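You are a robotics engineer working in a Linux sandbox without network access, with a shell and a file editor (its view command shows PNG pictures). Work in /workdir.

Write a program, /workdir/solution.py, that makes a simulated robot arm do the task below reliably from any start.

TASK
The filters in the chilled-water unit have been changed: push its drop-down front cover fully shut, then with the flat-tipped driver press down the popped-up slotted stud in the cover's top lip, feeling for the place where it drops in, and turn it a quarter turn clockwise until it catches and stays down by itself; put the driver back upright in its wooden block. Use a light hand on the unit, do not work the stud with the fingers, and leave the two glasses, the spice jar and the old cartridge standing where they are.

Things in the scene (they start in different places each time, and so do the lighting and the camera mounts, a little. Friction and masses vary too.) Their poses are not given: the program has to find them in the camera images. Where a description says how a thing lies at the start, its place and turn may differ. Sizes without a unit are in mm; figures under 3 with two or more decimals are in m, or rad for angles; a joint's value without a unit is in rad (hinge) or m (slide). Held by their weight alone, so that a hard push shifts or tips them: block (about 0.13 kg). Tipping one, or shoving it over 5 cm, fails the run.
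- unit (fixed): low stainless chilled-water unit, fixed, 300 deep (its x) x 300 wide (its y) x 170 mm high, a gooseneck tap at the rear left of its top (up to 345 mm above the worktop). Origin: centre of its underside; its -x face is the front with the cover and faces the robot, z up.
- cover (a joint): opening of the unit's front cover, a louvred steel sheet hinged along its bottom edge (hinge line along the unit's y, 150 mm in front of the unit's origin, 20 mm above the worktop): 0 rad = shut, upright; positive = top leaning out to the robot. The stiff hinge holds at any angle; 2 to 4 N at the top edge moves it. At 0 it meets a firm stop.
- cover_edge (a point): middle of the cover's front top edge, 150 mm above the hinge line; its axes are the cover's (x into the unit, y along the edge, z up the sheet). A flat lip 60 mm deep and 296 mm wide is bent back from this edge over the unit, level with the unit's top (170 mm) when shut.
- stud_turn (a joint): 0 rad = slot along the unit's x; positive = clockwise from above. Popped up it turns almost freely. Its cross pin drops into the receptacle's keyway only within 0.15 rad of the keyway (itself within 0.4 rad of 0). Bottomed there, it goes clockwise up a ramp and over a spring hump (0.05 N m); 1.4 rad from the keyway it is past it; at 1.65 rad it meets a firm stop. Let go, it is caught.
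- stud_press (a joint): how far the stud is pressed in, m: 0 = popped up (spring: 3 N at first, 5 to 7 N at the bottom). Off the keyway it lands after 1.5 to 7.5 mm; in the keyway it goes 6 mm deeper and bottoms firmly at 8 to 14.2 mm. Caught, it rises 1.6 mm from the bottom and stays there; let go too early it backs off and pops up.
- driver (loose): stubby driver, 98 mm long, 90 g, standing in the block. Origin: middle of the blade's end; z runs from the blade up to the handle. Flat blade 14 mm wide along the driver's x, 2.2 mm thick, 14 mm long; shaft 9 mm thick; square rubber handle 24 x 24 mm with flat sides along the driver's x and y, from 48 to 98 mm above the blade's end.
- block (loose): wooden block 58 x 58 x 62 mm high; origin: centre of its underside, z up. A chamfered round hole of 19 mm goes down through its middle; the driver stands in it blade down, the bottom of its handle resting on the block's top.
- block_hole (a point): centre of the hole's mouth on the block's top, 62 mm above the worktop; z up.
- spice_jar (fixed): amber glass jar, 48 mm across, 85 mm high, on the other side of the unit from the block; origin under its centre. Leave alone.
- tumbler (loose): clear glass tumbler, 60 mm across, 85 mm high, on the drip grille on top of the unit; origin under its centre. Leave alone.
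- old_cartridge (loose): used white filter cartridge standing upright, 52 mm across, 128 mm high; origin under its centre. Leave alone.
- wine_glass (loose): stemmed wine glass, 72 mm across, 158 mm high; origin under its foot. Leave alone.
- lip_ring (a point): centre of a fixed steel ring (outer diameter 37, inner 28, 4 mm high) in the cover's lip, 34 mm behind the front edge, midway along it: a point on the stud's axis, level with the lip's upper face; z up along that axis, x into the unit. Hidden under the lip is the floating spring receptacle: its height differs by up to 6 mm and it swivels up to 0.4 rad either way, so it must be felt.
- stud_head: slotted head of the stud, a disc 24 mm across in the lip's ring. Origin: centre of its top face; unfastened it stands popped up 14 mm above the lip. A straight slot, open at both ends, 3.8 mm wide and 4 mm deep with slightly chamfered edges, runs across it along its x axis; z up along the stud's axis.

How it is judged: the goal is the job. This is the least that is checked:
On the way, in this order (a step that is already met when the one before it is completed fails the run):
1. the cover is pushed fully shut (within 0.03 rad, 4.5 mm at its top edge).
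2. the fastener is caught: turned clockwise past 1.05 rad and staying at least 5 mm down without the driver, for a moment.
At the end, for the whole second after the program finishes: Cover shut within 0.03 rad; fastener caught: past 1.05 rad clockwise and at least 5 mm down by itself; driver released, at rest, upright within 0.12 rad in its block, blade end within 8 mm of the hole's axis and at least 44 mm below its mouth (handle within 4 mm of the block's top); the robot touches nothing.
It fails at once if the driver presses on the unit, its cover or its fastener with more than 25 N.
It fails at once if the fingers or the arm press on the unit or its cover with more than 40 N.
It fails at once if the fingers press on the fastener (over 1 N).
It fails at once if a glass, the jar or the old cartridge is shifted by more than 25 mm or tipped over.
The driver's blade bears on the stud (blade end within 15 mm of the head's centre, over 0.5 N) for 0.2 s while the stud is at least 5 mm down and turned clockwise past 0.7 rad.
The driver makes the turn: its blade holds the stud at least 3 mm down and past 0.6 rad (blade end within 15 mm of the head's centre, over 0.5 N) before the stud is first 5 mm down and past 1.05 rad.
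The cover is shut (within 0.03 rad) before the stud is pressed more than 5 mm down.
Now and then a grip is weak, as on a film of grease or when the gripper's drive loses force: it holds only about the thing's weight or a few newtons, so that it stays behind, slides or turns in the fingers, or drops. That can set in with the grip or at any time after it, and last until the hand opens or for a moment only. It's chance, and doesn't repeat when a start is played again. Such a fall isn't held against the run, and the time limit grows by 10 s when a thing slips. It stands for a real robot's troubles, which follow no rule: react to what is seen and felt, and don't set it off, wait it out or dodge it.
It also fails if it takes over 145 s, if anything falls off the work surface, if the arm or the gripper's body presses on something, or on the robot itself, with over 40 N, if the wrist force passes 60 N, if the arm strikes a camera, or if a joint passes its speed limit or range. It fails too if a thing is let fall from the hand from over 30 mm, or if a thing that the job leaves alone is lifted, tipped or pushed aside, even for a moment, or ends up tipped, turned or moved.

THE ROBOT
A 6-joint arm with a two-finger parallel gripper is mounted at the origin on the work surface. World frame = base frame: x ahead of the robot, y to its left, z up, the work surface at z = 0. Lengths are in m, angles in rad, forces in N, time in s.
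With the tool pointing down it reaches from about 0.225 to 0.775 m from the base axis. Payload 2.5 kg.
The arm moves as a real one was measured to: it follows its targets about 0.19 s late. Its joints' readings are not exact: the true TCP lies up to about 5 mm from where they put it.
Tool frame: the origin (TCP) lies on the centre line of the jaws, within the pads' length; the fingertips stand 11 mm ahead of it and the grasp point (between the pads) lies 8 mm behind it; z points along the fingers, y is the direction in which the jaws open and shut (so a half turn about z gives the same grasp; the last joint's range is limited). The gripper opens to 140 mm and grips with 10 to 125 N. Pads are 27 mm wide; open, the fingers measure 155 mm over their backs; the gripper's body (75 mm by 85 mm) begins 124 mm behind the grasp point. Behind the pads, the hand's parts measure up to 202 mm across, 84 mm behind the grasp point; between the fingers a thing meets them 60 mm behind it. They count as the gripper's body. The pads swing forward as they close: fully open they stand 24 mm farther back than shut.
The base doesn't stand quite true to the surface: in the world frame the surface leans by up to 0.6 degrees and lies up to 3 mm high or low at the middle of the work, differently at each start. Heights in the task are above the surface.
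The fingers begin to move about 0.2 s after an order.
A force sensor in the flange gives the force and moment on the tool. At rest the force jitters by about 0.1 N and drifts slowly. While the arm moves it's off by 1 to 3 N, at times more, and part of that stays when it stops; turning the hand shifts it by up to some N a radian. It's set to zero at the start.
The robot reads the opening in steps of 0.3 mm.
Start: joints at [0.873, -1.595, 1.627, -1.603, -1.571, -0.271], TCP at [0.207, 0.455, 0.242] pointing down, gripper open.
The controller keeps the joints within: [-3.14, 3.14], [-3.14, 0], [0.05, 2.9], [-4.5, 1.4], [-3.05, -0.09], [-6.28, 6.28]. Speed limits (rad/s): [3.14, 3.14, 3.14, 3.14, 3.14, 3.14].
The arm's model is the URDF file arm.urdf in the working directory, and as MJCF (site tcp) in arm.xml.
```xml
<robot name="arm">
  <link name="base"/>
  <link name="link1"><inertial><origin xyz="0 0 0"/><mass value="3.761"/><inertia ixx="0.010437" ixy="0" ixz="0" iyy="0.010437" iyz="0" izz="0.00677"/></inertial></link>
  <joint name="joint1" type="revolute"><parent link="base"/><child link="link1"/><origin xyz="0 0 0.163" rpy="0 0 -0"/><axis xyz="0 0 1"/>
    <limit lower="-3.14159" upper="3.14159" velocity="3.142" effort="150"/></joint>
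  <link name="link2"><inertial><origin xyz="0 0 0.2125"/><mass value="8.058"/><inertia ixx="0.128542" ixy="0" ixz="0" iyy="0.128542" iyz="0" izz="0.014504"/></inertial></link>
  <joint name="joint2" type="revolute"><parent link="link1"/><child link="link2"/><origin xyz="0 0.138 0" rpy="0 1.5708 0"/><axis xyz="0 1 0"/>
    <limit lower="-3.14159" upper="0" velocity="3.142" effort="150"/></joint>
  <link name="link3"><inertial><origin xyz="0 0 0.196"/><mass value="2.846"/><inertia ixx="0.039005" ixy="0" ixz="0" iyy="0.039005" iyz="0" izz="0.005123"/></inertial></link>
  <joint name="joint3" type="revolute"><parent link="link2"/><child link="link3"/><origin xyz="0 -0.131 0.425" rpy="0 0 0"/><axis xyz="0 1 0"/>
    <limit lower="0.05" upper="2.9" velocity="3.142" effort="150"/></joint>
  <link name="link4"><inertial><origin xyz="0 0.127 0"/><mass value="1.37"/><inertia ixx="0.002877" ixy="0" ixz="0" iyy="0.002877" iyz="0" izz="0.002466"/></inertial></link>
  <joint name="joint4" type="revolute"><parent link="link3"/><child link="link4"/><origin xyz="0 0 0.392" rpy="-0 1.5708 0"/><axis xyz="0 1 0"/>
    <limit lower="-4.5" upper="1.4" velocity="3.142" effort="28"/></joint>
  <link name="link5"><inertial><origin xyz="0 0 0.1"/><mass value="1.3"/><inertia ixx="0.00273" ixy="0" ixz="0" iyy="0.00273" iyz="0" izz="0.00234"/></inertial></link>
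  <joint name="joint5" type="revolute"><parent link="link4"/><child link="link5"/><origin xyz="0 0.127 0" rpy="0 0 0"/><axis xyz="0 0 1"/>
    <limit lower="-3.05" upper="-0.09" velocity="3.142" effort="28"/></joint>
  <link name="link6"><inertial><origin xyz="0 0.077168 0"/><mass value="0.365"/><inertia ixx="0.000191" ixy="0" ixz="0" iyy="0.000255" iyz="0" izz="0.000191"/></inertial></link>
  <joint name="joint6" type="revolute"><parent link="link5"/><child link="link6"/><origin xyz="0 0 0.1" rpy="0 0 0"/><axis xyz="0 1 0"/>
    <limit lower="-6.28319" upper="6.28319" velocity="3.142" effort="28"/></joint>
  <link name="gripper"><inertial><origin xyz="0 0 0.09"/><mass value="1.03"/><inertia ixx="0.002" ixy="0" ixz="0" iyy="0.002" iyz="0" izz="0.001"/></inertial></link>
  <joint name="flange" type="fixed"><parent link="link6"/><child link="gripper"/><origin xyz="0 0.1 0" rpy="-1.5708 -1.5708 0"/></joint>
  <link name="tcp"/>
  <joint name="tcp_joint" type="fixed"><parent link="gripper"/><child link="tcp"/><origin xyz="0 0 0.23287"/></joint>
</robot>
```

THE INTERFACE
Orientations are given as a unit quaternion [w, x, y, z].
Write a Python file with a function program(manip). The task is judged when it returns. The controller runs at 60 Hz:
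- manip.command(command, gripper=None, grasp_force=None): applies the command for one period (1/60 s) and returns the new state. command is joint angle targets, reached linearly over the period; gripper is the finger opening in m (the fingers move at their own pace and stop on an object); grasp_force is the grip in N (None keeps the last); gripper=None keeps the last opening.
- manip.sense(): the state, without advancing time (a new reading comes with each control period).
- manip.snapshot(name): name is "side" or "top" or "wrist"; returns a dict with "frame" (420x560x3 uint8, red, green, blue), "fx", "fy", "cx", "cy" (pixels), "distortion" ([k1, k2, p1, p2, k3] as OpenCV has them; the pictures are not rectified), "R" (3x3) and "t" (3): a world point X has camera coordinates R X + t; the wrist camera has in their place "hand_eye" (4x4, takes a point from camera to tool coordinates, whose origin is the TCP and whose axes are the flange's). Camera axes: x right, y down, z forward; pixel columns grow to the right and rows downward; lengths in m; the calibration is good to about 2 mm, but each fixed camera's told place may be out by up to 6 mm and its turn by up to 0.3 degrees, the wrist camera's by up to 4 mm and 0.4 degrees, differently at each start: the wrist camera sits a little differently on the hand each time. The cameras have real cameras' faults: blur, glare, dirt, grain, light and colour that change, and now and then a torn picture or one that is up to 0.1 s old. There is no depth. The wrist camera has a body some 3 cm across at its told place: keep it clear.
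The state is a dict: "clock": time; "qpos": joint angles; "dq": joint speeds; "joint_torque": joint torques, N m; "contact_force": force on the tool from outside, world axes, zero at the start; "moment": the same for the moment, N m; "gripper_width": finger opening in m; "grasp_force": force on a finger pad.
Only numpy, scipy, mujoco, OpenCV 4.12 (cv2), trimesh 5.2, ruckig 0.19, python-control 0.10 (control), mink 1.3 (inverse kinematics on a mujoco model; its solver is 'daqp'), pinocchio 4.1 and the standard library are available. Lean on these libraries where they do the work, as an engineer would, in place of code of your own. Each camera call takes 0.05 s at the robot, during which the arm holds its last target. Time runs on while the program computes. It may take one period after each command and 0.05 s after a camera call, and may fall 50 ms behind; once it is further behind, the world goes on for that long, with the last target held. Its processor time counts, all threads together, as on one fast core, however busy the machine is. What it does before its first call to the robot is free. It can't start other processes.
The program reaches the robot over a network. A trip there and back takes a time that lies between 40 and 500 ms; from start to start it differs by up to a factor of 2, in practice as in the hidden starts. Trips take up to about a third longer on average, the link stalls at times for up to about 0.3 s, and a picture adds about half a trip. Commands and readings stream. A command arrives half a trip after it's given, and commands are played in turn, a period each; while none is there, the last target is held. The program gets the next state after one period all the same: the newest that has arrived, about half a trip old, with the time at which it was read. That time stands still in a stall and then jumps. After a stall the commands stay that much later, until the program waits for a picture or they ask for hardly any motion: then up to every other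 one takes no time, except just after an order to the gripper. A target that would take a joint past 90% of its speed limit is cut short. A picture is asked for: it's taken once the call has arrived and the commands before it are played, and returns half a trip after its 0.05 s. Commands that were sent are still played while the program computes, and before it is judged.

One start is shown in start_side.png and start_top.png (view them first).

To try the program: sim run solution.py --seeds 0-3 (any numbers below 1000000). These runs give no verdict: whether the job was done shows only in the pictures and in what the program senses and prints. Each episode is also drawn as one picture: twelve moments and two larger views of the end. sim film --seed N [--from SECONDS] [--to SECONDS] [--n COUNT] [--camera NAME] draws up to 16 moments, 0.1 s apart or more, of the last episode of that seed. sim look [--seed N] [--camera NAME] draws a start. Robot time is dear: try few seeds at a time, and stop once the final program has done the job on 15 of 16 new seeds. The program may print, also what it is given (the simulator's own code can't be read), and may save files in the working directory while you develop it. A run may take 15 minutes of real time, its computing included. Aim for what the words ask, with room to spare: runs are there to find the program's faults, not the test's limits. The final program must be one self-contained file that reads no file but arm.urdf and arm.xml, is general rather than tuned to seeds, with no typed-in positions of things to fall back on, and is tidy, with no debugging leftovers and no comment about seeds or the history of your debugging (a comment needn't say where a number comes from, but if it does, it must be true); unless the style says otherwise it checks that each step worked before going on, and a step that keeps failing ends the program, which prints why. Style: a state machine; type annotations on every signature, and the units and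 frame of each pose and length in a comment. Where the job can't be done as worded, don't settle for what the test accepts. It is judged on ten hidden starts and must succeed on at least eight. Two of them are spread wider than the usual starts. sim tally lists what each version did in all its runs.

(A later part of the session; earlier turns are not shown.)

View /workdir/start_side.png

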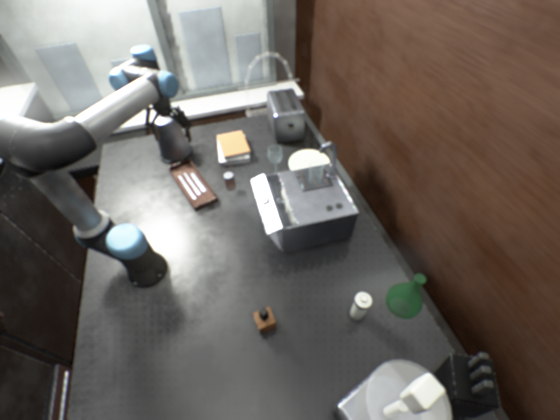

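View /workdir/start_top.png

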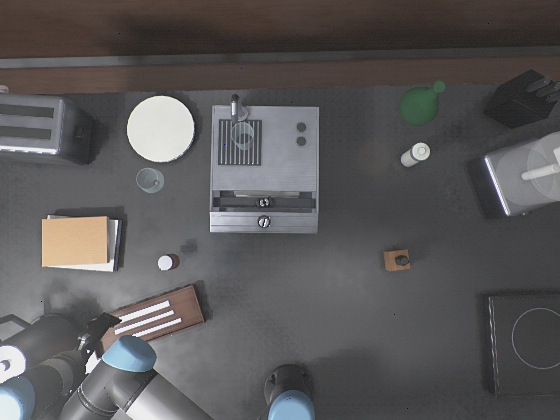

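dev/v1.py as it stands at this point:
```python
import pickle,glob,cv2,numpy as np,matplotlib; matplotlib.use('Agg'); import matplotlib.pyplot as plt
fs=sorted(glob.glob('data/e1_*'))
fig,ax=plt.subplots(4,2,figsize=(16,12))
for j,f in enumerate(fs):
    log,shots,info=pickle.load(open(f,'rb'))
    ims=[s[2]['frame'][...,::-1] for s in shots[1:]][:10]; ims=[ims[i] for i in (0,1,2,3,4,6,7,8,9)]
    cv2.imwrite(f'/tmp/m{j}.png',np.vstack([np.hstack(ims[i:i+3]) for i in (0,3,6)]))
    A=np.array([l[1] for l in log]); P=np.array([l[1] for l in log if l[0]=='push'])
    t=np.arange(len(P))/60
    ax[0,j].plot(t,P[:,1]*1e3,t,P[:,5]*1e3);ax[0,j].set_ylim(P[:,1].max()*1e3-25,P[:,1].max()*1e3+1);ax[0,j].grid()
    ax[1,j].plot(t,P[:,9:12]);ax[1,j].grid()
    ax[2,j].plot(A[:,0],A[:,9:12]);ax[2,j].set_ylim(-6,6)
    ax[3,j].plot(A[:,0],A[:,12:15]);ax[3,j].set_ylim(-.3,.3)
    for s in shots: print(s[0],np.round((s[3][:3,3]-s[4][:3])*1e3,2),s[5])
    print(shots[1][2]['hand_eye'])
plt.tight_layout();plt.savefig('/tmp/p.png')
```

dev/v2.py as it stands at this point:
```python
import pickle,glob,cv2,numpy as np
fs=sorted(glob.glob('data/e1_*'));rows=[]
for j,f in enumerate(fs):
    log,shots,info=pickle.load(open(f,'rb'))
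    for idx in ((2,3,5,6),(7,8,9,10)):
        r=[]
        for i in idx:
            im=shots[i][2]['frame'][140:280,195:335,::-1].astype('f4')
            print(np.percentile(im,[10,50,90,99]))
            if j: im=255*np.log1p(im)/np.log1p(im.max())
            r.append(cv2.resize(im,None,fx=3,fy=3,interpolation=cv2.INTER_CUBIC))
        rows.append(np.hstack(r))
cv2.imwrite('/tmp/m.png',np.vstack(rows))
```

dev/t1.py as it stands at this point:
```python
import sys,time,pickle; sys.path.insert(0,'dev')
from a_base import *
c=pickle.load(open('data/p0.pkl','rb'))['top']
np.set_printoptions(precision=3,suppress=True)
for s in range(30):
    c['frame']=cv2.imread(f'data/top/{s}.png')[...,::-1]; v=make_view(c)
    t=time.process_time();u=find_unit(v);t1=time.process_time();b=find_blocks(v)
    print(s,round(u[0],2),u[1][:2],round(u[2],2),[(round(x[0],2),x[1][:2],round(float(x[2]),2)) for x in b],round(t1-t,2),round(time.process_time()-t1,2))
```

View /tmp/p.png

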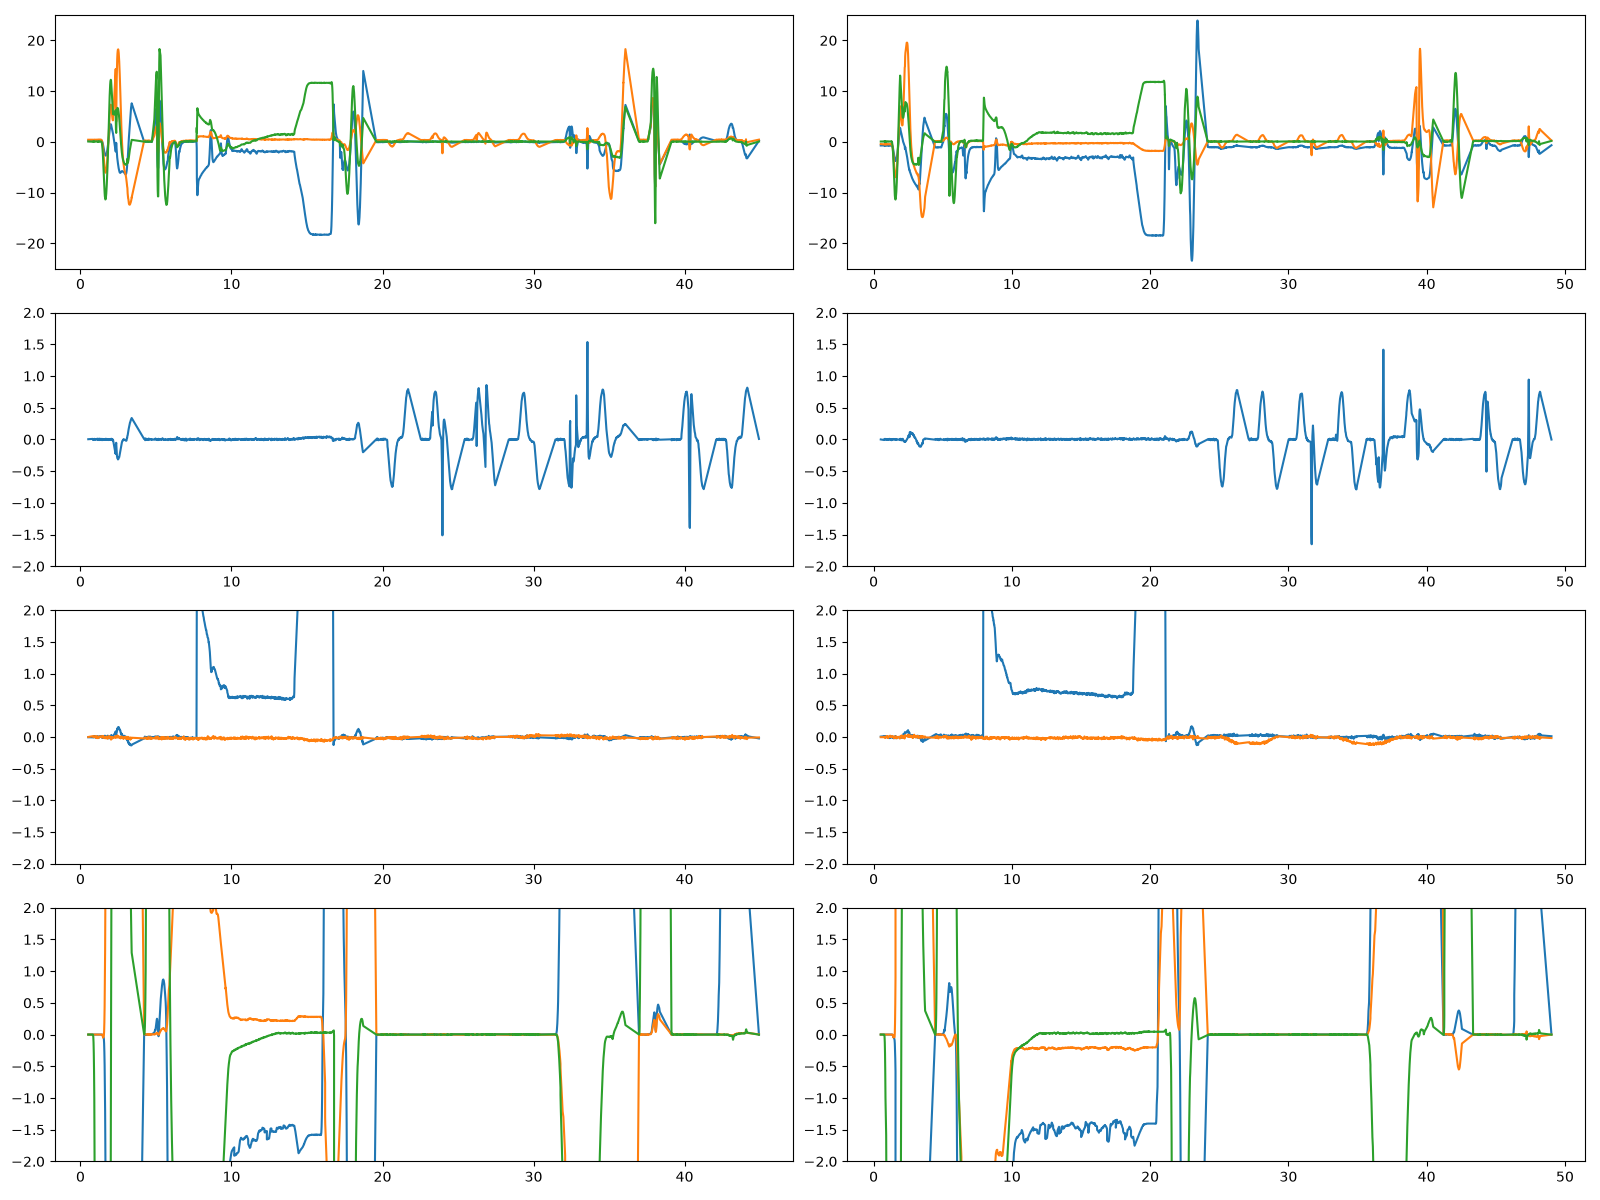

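```bash
cd /workdir; cat > dev/b_fit.py <<'E'
STUD_TOP=0.184
HANDLE_TOP=0.112
def brightness(view):
    grey = view.image.mean(2)
    return np.sqrt(grey + 1.0)

def warmth(view):
    red, blue = view.image[..., 0], view.image[..., 2]
    return (red - blue) / (red + blue + 12.0)

def soft(distance):
    return 1 / (1 + np.exp(np.clip(distance / 0.0003, -30, 30)))

@dataclass
class Shape:
    shade: Callable
    mask: Callable
    half: float

def rounded_square(x, y, half, corner):
    a, b = abs(x) - half + corner, abs(y) - half + corner
    return np.hypot(np.maximum(a, 0), np.maximum(b, 0)) + np.minimum(np.maximum(a, b), 0) - corner

STUD = Shape(lambda x, y: soft(np.hypot(x, y) - 0.012) * soft(0.0022 - abs(y)), lambda x, y: np.hypot(x, y) < 0.0148, 0.015)
BLOCK = Shape(lambda x, y: soft(rounded_square(x, y, 0.029, 0.001)), lambda x, y: abs(rounded_square(x, y, 0.029, 0.001)) < 0.008, 0.037)
HANDLE = Shape(lambda x, y: 1 - soft(rounded_square(x, y, 0.012, 0.003)), lambda x, y: rounded_square(x, y, 0.012, 0.003) < 0.004, 0.017)

def fit_shape(view, image, shape, guess, reach, yaws):
    res = shape.half / 20
    a = np.arange(-20, 21) * res
    x, y = np.meshgrid(a, a)
    shade, mask = shape.shade(x, y).astype(np.float32), shape.mask(x, y)
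    wanted = shade[mask] - shade[mask].mean()
    wanted /= np.linalg.norm(wanted)
    kernel = np.zeros_like(shade); kernel[mask] = wanted
    ones = mask.astype(np.float32)
    floor = mask.sum() * (0.02 * float(np.ptp(view.plan(guess, 0.0, shape.half + reach, res, image))) + 1e-3) ** 2
    best = (-2.0, np.zeros(3))
    for yaw in yaws:
        plan = view.plan(guess, yaw, shape.half + reach, res, image)
        plan -= plan.mean()
        total, squares = cv2.matchTemplate(plan, ones, cv2.TM_CCORR), cv2.matchTemplate(plan * plan, ones, cv2.TM_CCORR)
        scores = cv2.matchTemplate(plan, kernel, cv2.TM_CCORR) / np.sqrt(np.maximum(squares - total ** 2 / mask.sum(), 0) + floor)
        _, score, _, at = cv2.minMaxLoc(scores)
        if score > best[0]:
            shift = rot_z(yaw) @ [*(np.array(at) - len(scores) // 2) * res, 0.0]
            best = (score, np.array([shift[0], shift[1], yaw * shape.half]))
    def misfit(p):
        seen = view.plan(guess + [p[0], p[1], 0.0], p[2] / shape.half, shape.half, res, image)[mask]
        seen = seen - seen.mean()
        return -float(seen @ wanted) / np.sqrt(float(seen @ seen) + floor)
    fit = optimize.minimize(misfit, best[1], method='Nelder-Mead', options={'initial_simplex': best[1] + np.vstack([np.zeros(3), np.eye(3) * res]), 'xatol': 3e-5, 'fatol': 1e-3, 'maxfev': 120})
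    return -fit.fun, guess + [fit.x[0], fit.x[1], 0.0], fit.x[2] / shape.half
E
cat > dev/t2.py <<'E'
import sys,time,pickle,glob
exec(open('dev/a_base.py').read()+open('dev/b_fit.py').read())
np.set_printoptions(precision=4,suppress=True)
for f in sorted(glob.glob('data/e1_*')):
    log,shots,info=pickle.load(open(f,'rb')); U,yaw,B=info['U'],info['yaw'],info['B']
    g=U+rot_z(yaw)@[-.116,0,.014];print(g,B)
    for s in shots:
        v=make_view(s[2],s[3]);t=time.process_time()
        if s[0]=='stud': print(s[4][3].round(2),fit_shape(v,brightness(v),STUD,g,.025,yaw+np.arange(-1.5,1.6,.15)),time.process_time()-t)
        if s[0]=='block':
            b=fit_shape(v,warmth(v),BLOCK,B,.03,np.arange(-.78,.8,.13));print('B',b)
            for im in (warmth(v),np.sqrt(v.image[...,0]+1)): print('  H',fit_shape(v,im,HANDLE,b[1]+[0,0,.05],.006,np.arange(-.78,.8,.13)))
E
python dev/t2.py
```

```text
[0.5855 0.0867 0.184 ] [0.438 0.447 0.062]
-0.13 (np.float64(0.917181733133426), array([0.5731, 0.0805, 0.184 ]), np.float64(-0.31429165592192004)) 0.07370938100000002
-1.7 (np.float64(0.9016780182972247), array([0.5757, 0.0851, 0.184 ]), np.float64(-0.31212710103090774)) 0.0660462799999999
-0.13 (np.float64(0.9164743556832131), array([0.573 , 0.0805, 0.184 ]), np.float64(-0.3119283375598176)) 0.06258902099999997
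1.44 (np.float64(0.9331187020501062), array([0.5775, 0.0778, 0.184 ]), np.float64(-0.30967395588245317)) 0.06646277699999992
3.01 (np.float64(0.9416182079856229), array([0.5802, 0.0824, 0.184 ]), np.float64(-0.3138344045322121)) 0.06810187499999998
B (np.float64(0.7826111527331217), array([0.4287, 0.4438, 0.062 ]), np.float64(-0.37059964739319406))
  H (np.float64(0.7787493379708119), array([0.4315, 0.4446, 0.112 ]), np.float64(-0.530433635657727))
  H (np.float64(0.6886700630334788), array([0.4379, 0.4385, 0.112 ]), np.float64(-0.32245075403814466))
B (np.float64(0.6648096808290612), array([0.435 , 0.4426, 0.062 ]), np.float64(-0.39247896726654175))
  H (np.float64(0.7373242629450667), array([0.4392, 0.4417, 0.112 ]), np.float64(-0.4718481764955416))
  H (np.float64(0.681605644488146), array([0.4397, 0.4389, 0.112 ]), np.float64(-0.5069066656274626))
B (np.float64(0.7286729181693269), array([0.4351, 0.4414, 0.062 ]), np.float64(-0.35638778232315454))
  H (np.float64(0.6950011903814854), array([0.4359, 0.4451, 0.112 ]), np.float64(-0.4356422084638292))
  H (np.float64(0.6270714587678645), array([0.4363, 0.4459, 0.112 ]), np.float64(-0.3696769803139993))
B (np.float64(0.8655277720224818), array([0.4299, 0.4433, 0.062 ]), np.float64(-0.3509657905257391))
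  H (np.float64(0.8844723826587437), array([0.4313, 0.4437, 0.112 ]), np.float64(-0.5745553077330435))
  H (np.float64(0.7150943054420976), array([0.4317, 0.4425, 0.112 ]), np.float64(-0.639542164545748))
[ 0.5944 -0.0067  0.184 ] [ 0.438 -0.408  0.062]
0.13 (np.float64(0.8656195067864225), array([ 0.5937, -0.0176,  0.184 ]), np.float64(0.12291891115152817)) 0.06798909099999939
-1.44 (np.float64(0.9243104043854775), array([ 0.5989, -0.0165,  0.184 ]), np.float64(0.10917128305993992)) 0.07036741000000024
0.13 (np.float64(0.8678646427182687), array([ 0.5936, -0.0176,  0.184 ]), np.float64(0.11238604931191425)) 0.09023351799999979
1.7 (np.float64(0.7814121301747575), array([ 0.5946, -0.0226,  0.184 ]), np.float64(0.12241258756845011)) 0.07386098100000016
3.27 (np.float64(0.9190814640118784), array([ 0.5998, -0.0218,  0.184 ]), np.float64(0.11284167942383008)) 0.07683309500000046
B (np.float64(0.8463463184647912), array([ 0.4361, -0.4231,  0.062 ]), np.float64(0.03894001032226297))
  H (np.float64(0.7019174557591055), array([ 0.4426, -0.4223,  0.112 ]), np.float64(0.32161375115612745))
  H (np.float64(0.6892627807176438), array([ 0.4428, -0.4224,  0.112 ]), np.float64(0.27880974579903983))
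B (np.float64(0.7168380603087093), array([ 0.4381, -0.4229,  0.062 ]), np.float64(0.015183700539059007))
  H (np.float64(0.6122587432351648), array([ 0.4467, -0.4227,  0.112 ]), np.float64(0.5728575744010449))
  H (np.float64(0.6081007409902728), array([ 0.4468, -0.4227,  0.112 ]), np.float64(0.5694961971154107))
B (np.float64(0.7162213318702682), array([ 0.4371, -0.429 ,  0.062 ]), np.float64(0.03541481598204835))
  H (np.float64(0.46527363355503537), array([ 0.4394, -0.4231,  0.112 ]), np.float64(-0.0030153157183379887))
  H (np.float64(0.45916520936484967), array([ 0.4392, -0.4227,  0.112 ]), np.float64(-0.03522165018456376))
B (np.float64(0.8742363224900804), array([ 0.4366, -0.423 ,  0.062 ]), np.float64(0.030671026176653675))
  H (np.float64(0.7877882445996514), array([ 0.4373, -0.423 ,  0.112 ]), np.float64(0.4191900854642914))
  H (np.float64(0.7814656990227095), array([ 0.4365, -0.4233,  0.112 ]), np.float64(0.4083406845968119))
```

```bash
cd /workdir; cat > dev/e2.py <<'E'
import pickle,time
def program(manip):
    arm=Arm(manip);arm.W=[];arm.info={}
    st=arm.step
    def step(*a,**k):
        st(*a,**k); d=arm.data; mujoco.mj_forward(arm.model,d); J=np.zeros((6,6)); mujoco.mj_jacSite(arm.model,d,J[:3],J[3:],0)
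        arm.raw=np.linalg.solve(J.T,d.qfrc_bias-arm.state['joint_torque']); arm.w=arm.raw-arm.zero; arm.W.append(arm.w)
    arm.step=step;arm.zero=np.zeros(6)
    try: run(arm)
    finally: pickle.dump((arm.log,arm.shots,arm.info,arm.W),open(f'data/e2_{int(time.time())}.pkl','wb'))
def tare(arm):
    arm.hold(1.0); arm.zero=arm.zero+np.mean(arm.W[-10:],0); arm.step()
def creep(arm,d,dist,speed,lead,until):
    d=np.array(d,float);s=0;p0=arm.target.copy()
    for i in range(int((dist/speed*3+2)*60)):
        s=min(s+speed*DT,dist,max(s,(arm.pose-p0)@d+lead)); arm.step(p0+s*d)
        if until(): return True
        if s>=dist: break
    return False
def run(arm):
    top=arm.look('top',0); _,U,yaw=find_unit(top); B=find_blocks(top)[0][1]
    at=lambda x,y,z,a=0:[*(U+rot_z(yaw)@[x,y,0])[:2],z,yaw+a]
    arm.step(grip=0.0,force=40)
    arm.move(arm.target+[0,0,0.03,0])
    arm.move(at(-.28,0.07,.25));arm.move(at(-.28,0.07,.145)); tare(arm); arm.tag='push'
    arm.move(at(-.20,0.07,.16),0.04)
    arm.move(at(-.185,0.07,.165),0.02);arm.hold(.8)
    creep(arm,[np.cos(yaw),np.sin(yaw),0,0],.04,.004,.0018,lambda:np.linalg.norm(arm.w[:2])>8)
    arm.hold(.3)
    arm.move(at(-.20,.07,.165),.05); arm.step(grip=.06); arm.move(at(-.2,.07,.25))
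    arm.tag='stud';g=U+rot_z(yaw)@[-.116,0,.014];r=[]
    for a in (np.pi,0):
        arm.move(at(-.116,0,.25,a),turn=2.4); v=arm.look('wrist'); r.append(fit_shape(v,brightness(v),STUD,g,.025,yaw+np.arange(-1.5,1.6,.15)))
    S=(r[0][1]+r[1][1])/2;slot=r[1][2];e=rot_z(-yaw)@(r[1][1]-S);print(r,e)
    arm.tag='block';B=B+(S-g)*[1,1,0]
    arm.move([B[0]-.073,B[1]+.016,.25,0]);arm.move([B[0]-.073,B[1]+.016,.15,0]); v=arm.look('wrist')
    b=fit_shape(v,warmth(v),BLOCK,B,.03,np.arange(-.78,.8,.13));h=fit_shape(v,warmth(v),HANDLE,b[1]+[0,0,.05],.005,np.arange(-.78,.8,.13));print(B,b,h)
    H=h[1]-e;hy=wrap(h[2],np.pi/2);arm.info=dict(U=U,yaw=yaw,S=S,e=e,H=H,hy=hy,slot=slot)
    arm.move([H[0],H[1],.15,hy]);arm.tag='grasp';arm.move([H[0],H[1],.085,hy],.1);tare(arm);arm.step(grip=0,force=30);arm.hold(1.5);print('width',arm.state['gripper_width'])
    arm.look('wrist',0)
    arm.move([H[0],H[1],.145,hy],.1);arm.look('wrist');arm.move([*(H-rot_z(hy)@[.018,0,0])[:2],.145,hy]);arm.look('wrist')
    arm.move([H[0],H[1],.28,hy]);arm.tag='hover'
    arm.move([S[0],S[1],.28,slot]);arm.look('wrist');arm.look('side',0);arm.look('top',0)
    arm.move([S[0],S[1],.265,slot+.7]);tare(arm);arm.tag='touch'
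    creep(arm,[0,0,-1,0],.025,.003,.002,lambda:arm.w[2]>1.5);z0=arm.pose[2];print('top',z0);arm.hold(.7)
    arm.move([S[0],S[1],z0+.002,slot+.7]);arm.move([S[0],S[1],z0+.002,slot]);arm.look('wrist');tare(arm);arm.tag='insert'
    creep(arm,[0,0,-1,0],.012,.002,.001,lambda:arm.w[2]>1.5);z1=arm.pose[2];print('slot',z1-z0)
    arm.look('wrist')
    if z0-z1>.0025:
        arm.tag='press';arm.move([*arm.target[:3],yaw+.45],turn=.5)
        creep(arm,[0,0,-1,0],.016,.001,.0006,lambda:arm.w[2]>8);arm.hold(1);print('land',arm.pose[2]-z1,arm.w);f=arm.w[2]
        arm.tag='sweep'
        if z1-arm.pose[2]<.008:
            creep(arm,[0,0,0,-1],1.0,.12,.08,lambda:arm.w[2]<f-3 or abs(arm.w[5])>.08);arm.hold(1);print('key',yaw-arm.pose[3],arm.w)
        arm.tag='press';creep(arm,[0,0,-1,0],.008,.001,.0006,lambda:arm.w[2]>9);arm.hold(1);print('bottom',arm.pose[2]-z1,arm.w)
        arm.tag='turn';creep(arm,[0,0,0,-1],2.0,.25,.1,lambda:abs(arm.w[5])>.12 or arm.w[2]>18);arm.hold(1);print('stop',yaw-arm.pose[3],arm.w)
        arm.move(arm.target+[0,0,0,.1])
    arm.tag='up';arm.move(arm.target+[0,0,.02,0],.01);arm.look('wrist');arm.move(arm.target+[-.04,0,.0,0]);arm.look('wrist')
E
cat dev/a_base.py dev/b_fit.py dev/e2.py > dev/run.py; sim run dev/run.py --seeds 2-3
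cat > dev/v4.py <<'E'
import pickle,glob,cv2,numpy as np,matplotlib,sys; matplotlib.use('Agg'); import matplotlib.pyplot as plt
fs=sorted(glob.glob('data/e2_*'))[-2:]
fig,ax=plt.subplots(5,2,figsize=(18,14));rows=[]
for j,f in enumerate(fs):
    log,shots,info,W=pickle.load(open(f,'rb'));W=np.array(W);A=np.array([l[1] for l in log]);k=np.array([l[0] in('touch','insert','press','sweep','turn') for l in log])
    t=A[k,0];ax[0,j].plot(t,A[k,3]*1e3,t,A[k,7]*1e3);ax[1,j].plot(t,W[k,:3]);ax[1,j].plot(t,A[k,11],'k',lw=.3);ax[2,j].plot(t,A[k,4],t,A[k,8]);ax[3,j].plot(t,W[k,5]);ax[3,j].set_ylim(-.3,.5)
    ax[4,j].plot(A[:,0],A[:,15]*1e3,A[:,0],A[:,16]);ax[4,j].set_ylim(0,50)
    r=[cv2.resize((255*(s[2]['frame'][160:300,190:330,::-1]/255.)**.6).astype('u1'),None,fx=2.4,fy=2.4,interpolation=cv2.INTER_CUBIC) for s in shots if s[1]=='wrist'][1:11]
    rows+=[np.hstack(r[:5]),np.hstack(r[5:])]
[a.grid() for a in ax.flat];plt.tight_layout();plt.savefig('/tmp/p.png');cv2.imwrite('/tmp/m.png',np.vstack(rows))
E
python dev/v4.py
```

View /tmp/p.png

View /tmp/m.png

```text
seed 2: ran (112.01 s, 0.68 s of it while the program computed)
  peaks (forces smoothed over 0.04 s; joint_speed as a share of its limit): {'wrist_N': 21.11, 'joint_speed': 0.79}
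  printed:
    [(np.float64(0.9421143362287888), array([0.58021231, 0.08235196, 0.184     ]), np.float64(-0.3111267045901048)), (np.float64(0.9166284607487356), array([0.57303874, 0.08050978, 0.184     ]), np.float64(-0.3148675772135528))] [-0.00343712 -0.00137828  0.        ]
    [0.4291564 0.441758  0.062    ] (np.float64(0.9078094710520035), array([0.43003285, 0.44467864, 0.062     ]), np.float64(-0.3556543767426451)) (np.float64(0.9513122849136358), array([0.42997658, 0.44428407, 0.112     ]), np.float64(-0.5812999563062855))
    width 0.02318
    top 0.25290948063898677
    slot -0.003991036172800999
    land -0.005553840683960226 [-1.96313581  0.24953717  8.02955065  0.02749517  0.1058272   0.00889183]
    key -0.38022800601788653 [-0.52446677  0.02314935  7.34665642  0.01139147  0.04160062  0.01692564]
    bottom -0.005542760735444657 [-0.57173263  0.01439416  7.2936488   0.01147745  0.01140709  0.01761259]
    stop -0.2800999414909229 [-0.28443143 -0.16145744  7.17952707 -0.00930377  0.00833172  0.01948729]
seed 3: ran (105.77 s, 0.45 s of it while the program computed)
  peaks (forces smoothed over 0.04 s; joint_speed as a share of its limit): {'wrist_N': 23.34, 'joint_speed': 0.78}
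  printed:
    [(np.float64(0.9587681869859793), array([ 0.55042311, -0.01089482,  0.184     ]), np.float64(-0.06376966136036763)), (np.float64(0.9689787804412293), array([ 0.5487257 , -0.01120865,  0.184     ]), np.float64(-0.05768563123181926))] [-0.00085167 -0.00013991  0.        ]
    [0.41251161 0.37122772 0.062     ] (np.float64(0.9330495006142686), array([0.41784042, 0.37363911, 0.062     ]), np.float64(0.00960812302422597)) (np.float64(0.8910818770931879), array([0.41754932, 0.37414651, 0.112     ]), np.float64(-0.701968126359963))
    width 0.02379
    top 0.24189791677192649
    slot -0.009092395200597514
    land -0.016907695161133773 [-8.05530584e-05 -3.37520712e-02  5.54196863e-03  1.36628259e-02
      2.58133191e-03  1.03315335e-02]
    bottom -0.024908184484786544 [ 0.02028257  0.01146231  0.01219185 -0.00962523  0.00971326 -0.00689184]
    stop -0.3500356731809542 [ 0.00483783  0.04895439 -0.02811504 -0.01553701 -0.00755289 -0.01562582]
seed 2 drawn, picture: /workdir/pics/film_5_2.png
seed 3 drawn, picture: /workdir/pics/film_5_3.png
2 run
```

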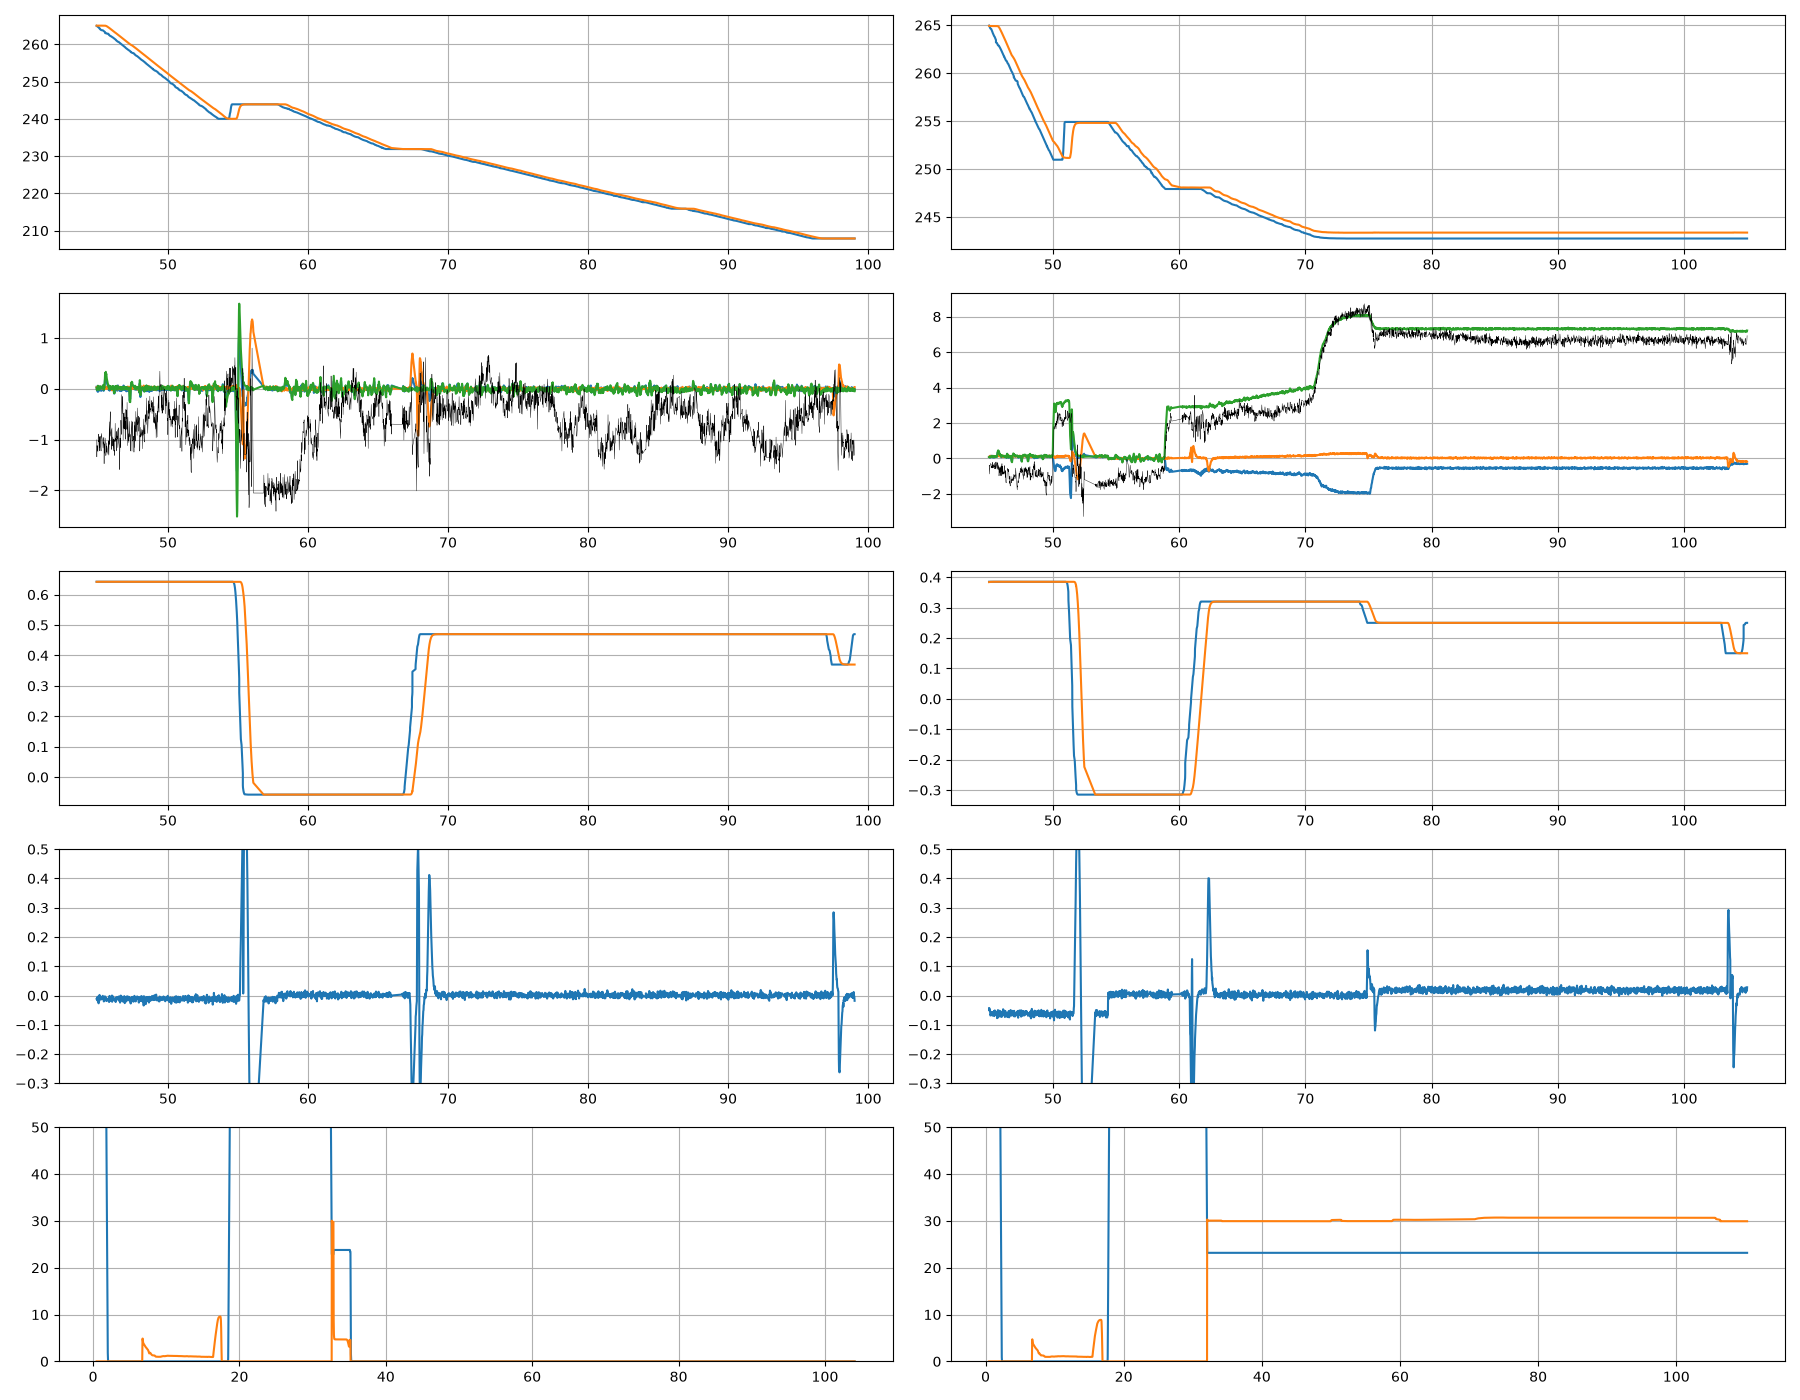

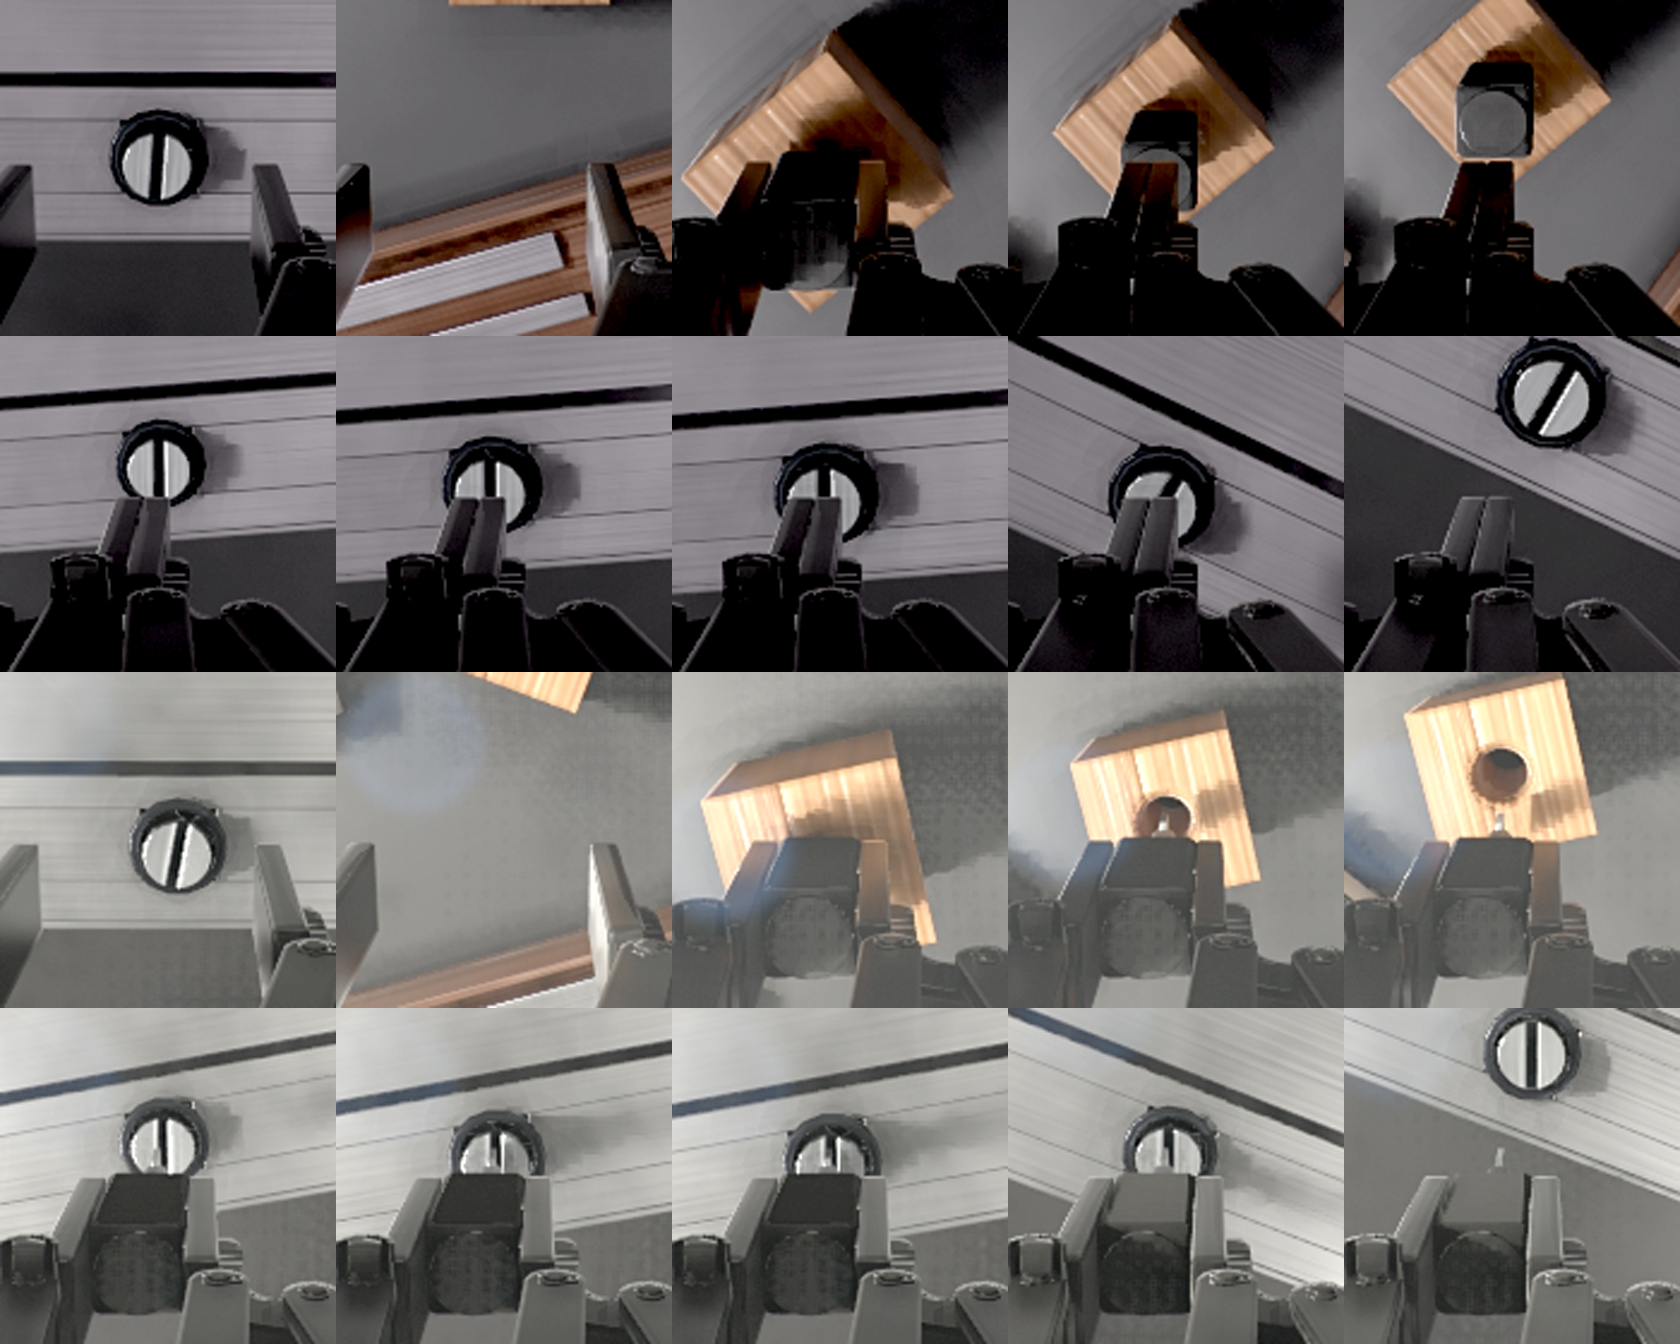

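```bash
cd /workdir; cat > dev/v5.py <<'E'
import pickle,glob,numpy as np
np.set_printoptions(precision=2,suppress=True,linewidth=200)
fs=sorted(glob.glob('data/e2_*'))
log,shots,info,W=pickle.load(open(fs[0],'rb'));W=np.array(W);A=np.array([l[1] for l in log])
for a,w in list(zip(A,W))[::5]:
    if 32.3<a[0]<35.6: print(round(a[0],2),a[[3,7,15]]*1e3,a[16].round(1),w[2].round(2),a[11].round(2))
log,shots,info,W=pickle.load(open(fs[1],'rb'));W=np.array(W);A=np.array([l[1] for l in log])
for a,w in list(zip(A,W))[::10]:
    if 69.5<a[0]<74 or 35<a[0]<37: print(round(a[0],2),a[[3,7,15]]*1e3,a[16].round(1),w[:3].round(2),a[11].round(2))
print(np.unique(np.diff(A[:,0]).round(3),return_counts=True))
E
python dev/v5.py
cat > dev/t3.py <<'E'
import pickle
exec(open('dev/a_base.py').read()+open('dev/b_fit.py').read())
c=pickle.load(open('data/p0.pkl','rb'))['top'];ims=[]
for s in range(30):
    c['frame']=cv2.imread(f'data/top/{s}.png')[...,::-1]; v=make_view(c)
    b=find_blocks(v)[int(s==11)][1]; f=fit_shape(v,warmth(v),BLOCK,b,.008,np.arange(-.78,.8,.13))
    ims.append(v.plan(f[1],0,.06,.0005)[...,::-1]); print(s,round(f[0],2),round(f[2],2))
cv2.imwrite('/tmp/m.png',np.vstack([np.hstack(ims[i:i+6]) for i in range(0,30,6)]).clip(0,255).astype('u1'))
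E
python dev/t3.py | xargs
```

View /tmp/m.png

```text
32.38 [85.   85.   60.09] 0.0 0.06 -0.46
32.47 [85.   85.   57.64] 0.0 0.16 -0.51
32.52 [85.   85.   43.92] 0.0 0.07 -0.64
32.6 [85.   85.   25.01] 0.0 0.05 -0.56
32.67 [85.   85.14 22.88] 29.7 1.87 1.3
32.76 [85.   85.14 22.88] 29.7 1.91 1.17
32.88 [85.   85.09 23.79] 8.9 -0.57 -0.65
32.96 [85.   85.05 23.79] 4.8 0.21 -0.28
33.04 [85.   85.06 23.79] 4.7 0.22 -0.12
33.05 [85.   85.06 23.79] 4.7 0.26 -0.17
33.12 [85.   85.06 23.79] 4.7 0.22 0.01
33.26 [85.   85.06 23.79] 4.7 0.23 -0.01
34.09 [85.   85.06 23.79] 4.7 0.21 -0.22
34.18 [85.58 85.06 23.79] 4.7 0.21 -0.14
34.27 [89.52 85.06 23.79] 4.7 0.25 -0.19
34.35 [97.09 85.06 23.79] 4.7 0.22 -0.28
34.43 [105.42  85.06  23.79] 4.7 0.22 -0.24
34.52 [113.76  85.06  23.79] 4.7 0.23 -0.38
34.6 [122.09  85.07  23.79] 4.7 -0.3 -0.56
34.68 [130.42  85.37  23.79] 4.6 -3.72 -1.34
34.76 [138.46  87.09  23.79] 4.4 -5.83 -2.08
34.78 [143.73  87.78  23.79] 4.4 -5.76 -2.04
34.86 [144.98  92.76  23.79] 3.9 -3.76 -2.27
35.02 [145.   106.47  23.79] 4.4 -0.99 -2.11
35.09 [145.   113.34  23.79] 4.6 -0.21 -0.73
35.15 [145.   118.57  23.48] 4.6 -1.09 -0.82
35.2 [145.   123.18  12.2 ] 0.0 0.8 -1.21
35.28 [145.   130.73   0.  ] 0.0 1.74 -1.27
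35.42 [145.   140.16   0.  ] 0.0 5.45 -0.14
35.72 [145.   144.9   23.18] 29.9 [ 0.05  0.09 -0.68] -1.74
35.94 [145.   144.9   23.18] 29.9 [ 0.07  0.07 -0.68] -1.77
36.05 [145.   144.9   23.18] 29.9 [ 0.05  0.08 -0.66] -1.54
36.24 [145.   144.9   23.18] 29.9 [ 0.19  0.1  -0.64] -1.72
36.46 [145.   144.87  23.18] 29.9 [ 4.36 -0.86 -0.25] -0.71
69.58 [243.52 244.12  23.18] 30.3 [-0.86  0.13  3.94] 2.85
69.68 [243.45 244.04  23.18] 30.3 [-0.98  0.1   3.86] 3.19
69.92 [243.33 243.92  23.18] 30.3 [-0.86  0.17  3.95] 3.05
70.08 [243.27 243.87  23.18] 30.3 [-0.93  0.15  3.93] 3.1
70.26 [243.2  243.8   23.18] 30.3 [-0.93  0.16  3.92] 3.05
70.42 [243.13 243.72  23.18] 30.3 [-0.88  0.16  4.03] 3.33
70.58 [243.02 243.61  23.18] 30.3 [-0.97  0.15  3.94] 3.54
70.73 [242.95 243.55  23.18] 30.3 [-0.94  0.16  4.17] 3.73
70.83 [242.94 243.53  23.18] 30.4 [-1.    0.17  4.49] 4.14
71.1 [242.89 243.48  23.18] 30.5 [-1.25  0.2   5.47] 5.34
71.25 [242.84 243.45  23.18] 30.5 [-1.48  0.23  6.09] 5.72
71.42 [242.83 243.43  23.18] 30.6 [-1.51  0.25  6.49] 6.29
71.59 [242.82 243.42  23.18] 30.6 [-1.64  0.23  6.69] 6.34
71.78 [242.8  243.4   23.18] 30.6 [-1.7   0.25  7.12] 7.15
71.94 [242.79 243.39  23.18] 30.6 [-1.76  0.29  7.34] 7.02
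72.1 [242.79 243.39  23.18] 30.7 [-1.76  0.25  7.53] 7.51
72.27 [242.78 243.39  23.18] 30.7 [-1.82  0.27  7.58] 7.8
72.43 [242.77 243.38  23.18] 30.7 [-1.86  0.25  7.68] 8.06
72.53 [242.77 243.38  23.18] 30.7 [-1.84  0.29  7.79] 7.88
72.78 [242.77 243.37  23.18] 30.7 [-1.94  0.26  7.83] 8.06
72.94 [242.77 243.37  23.18] 30.7 [-1.93  0.26  7.93] 8.12
73.09 [242.76 243.37  23.18] 30.7 [-1.91  0.27  7.94] 8.05
73.28 [242.76 243.37  23.18] 30.7 [-1.92  0.26  7.94] 8.15
73.43 [242.76 243.37  23.18] 30.7 [-1.93  0.25  7.97] 7.96
73.6 [242.76 243.36  23.18] 30.7 [-1.92  0.26  8.04] 8.51
73.75 [242.76 243.36  23.18] 30.7 [-1.95  0.26  8.05] 8.19
73.94 [242.76 243.36  23.18] 30.7 [-1.96  0.25  8.06] 8.31
(array([0.  , 0.01, 0.02, 0.03, 0.03, 0.04, 0.05, 0.06, 0.07, 0.07, 0.08, 0.09, 0.1 , 0.11, 0.12, 0.12, 0.13, 0.15, 0.16, 0.17, 0.17, 0.23, 0.61, 0.65, 0.73, 0.75, 0.78, 0.79, 0.81, 0.82, 0.85, 0.86,
       0.87, 0.88, 0.9 ]), array([ 562,  257, 4797,   66,   44,   52,   22,   18,   18,   15,    8,   16,    5,    9,    6,    6,    4,    1,    1,    3,    1,    1,    1,    1,    1,    1,    1,    2,    1,    1,    1,    1,
          1,    1,    1]))
0 0.5 -0.51 1 0.59 0.05 2 0.46 -0.33 3 0.73 -0.01 4 0.61 -0.05 5 0.69 -0.22 6 0.56 0.28 7 0.68 -0.24 8 0.82 -0.27 9 0.41 -0.42 10 0.65 -0.19 11 0.53 0.01 12 0.75 0.03 13 0.64 0.34 14 0.59 -0.45 15 0.81 0.34 16 0.7 0.2 17 0.63 0.06 18 0.55 0.18 19 0.71 -0.09 20 0.88 -0.23 21 0.64 0.18 22 0.79 -0.47 23 0.71 -0.18 24 0.74 -0.09 25 0.81 0.43 26 0.76 -0.19 27 0.66 -0.34 28 0.72 0.29 29 0.64 0.1
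```

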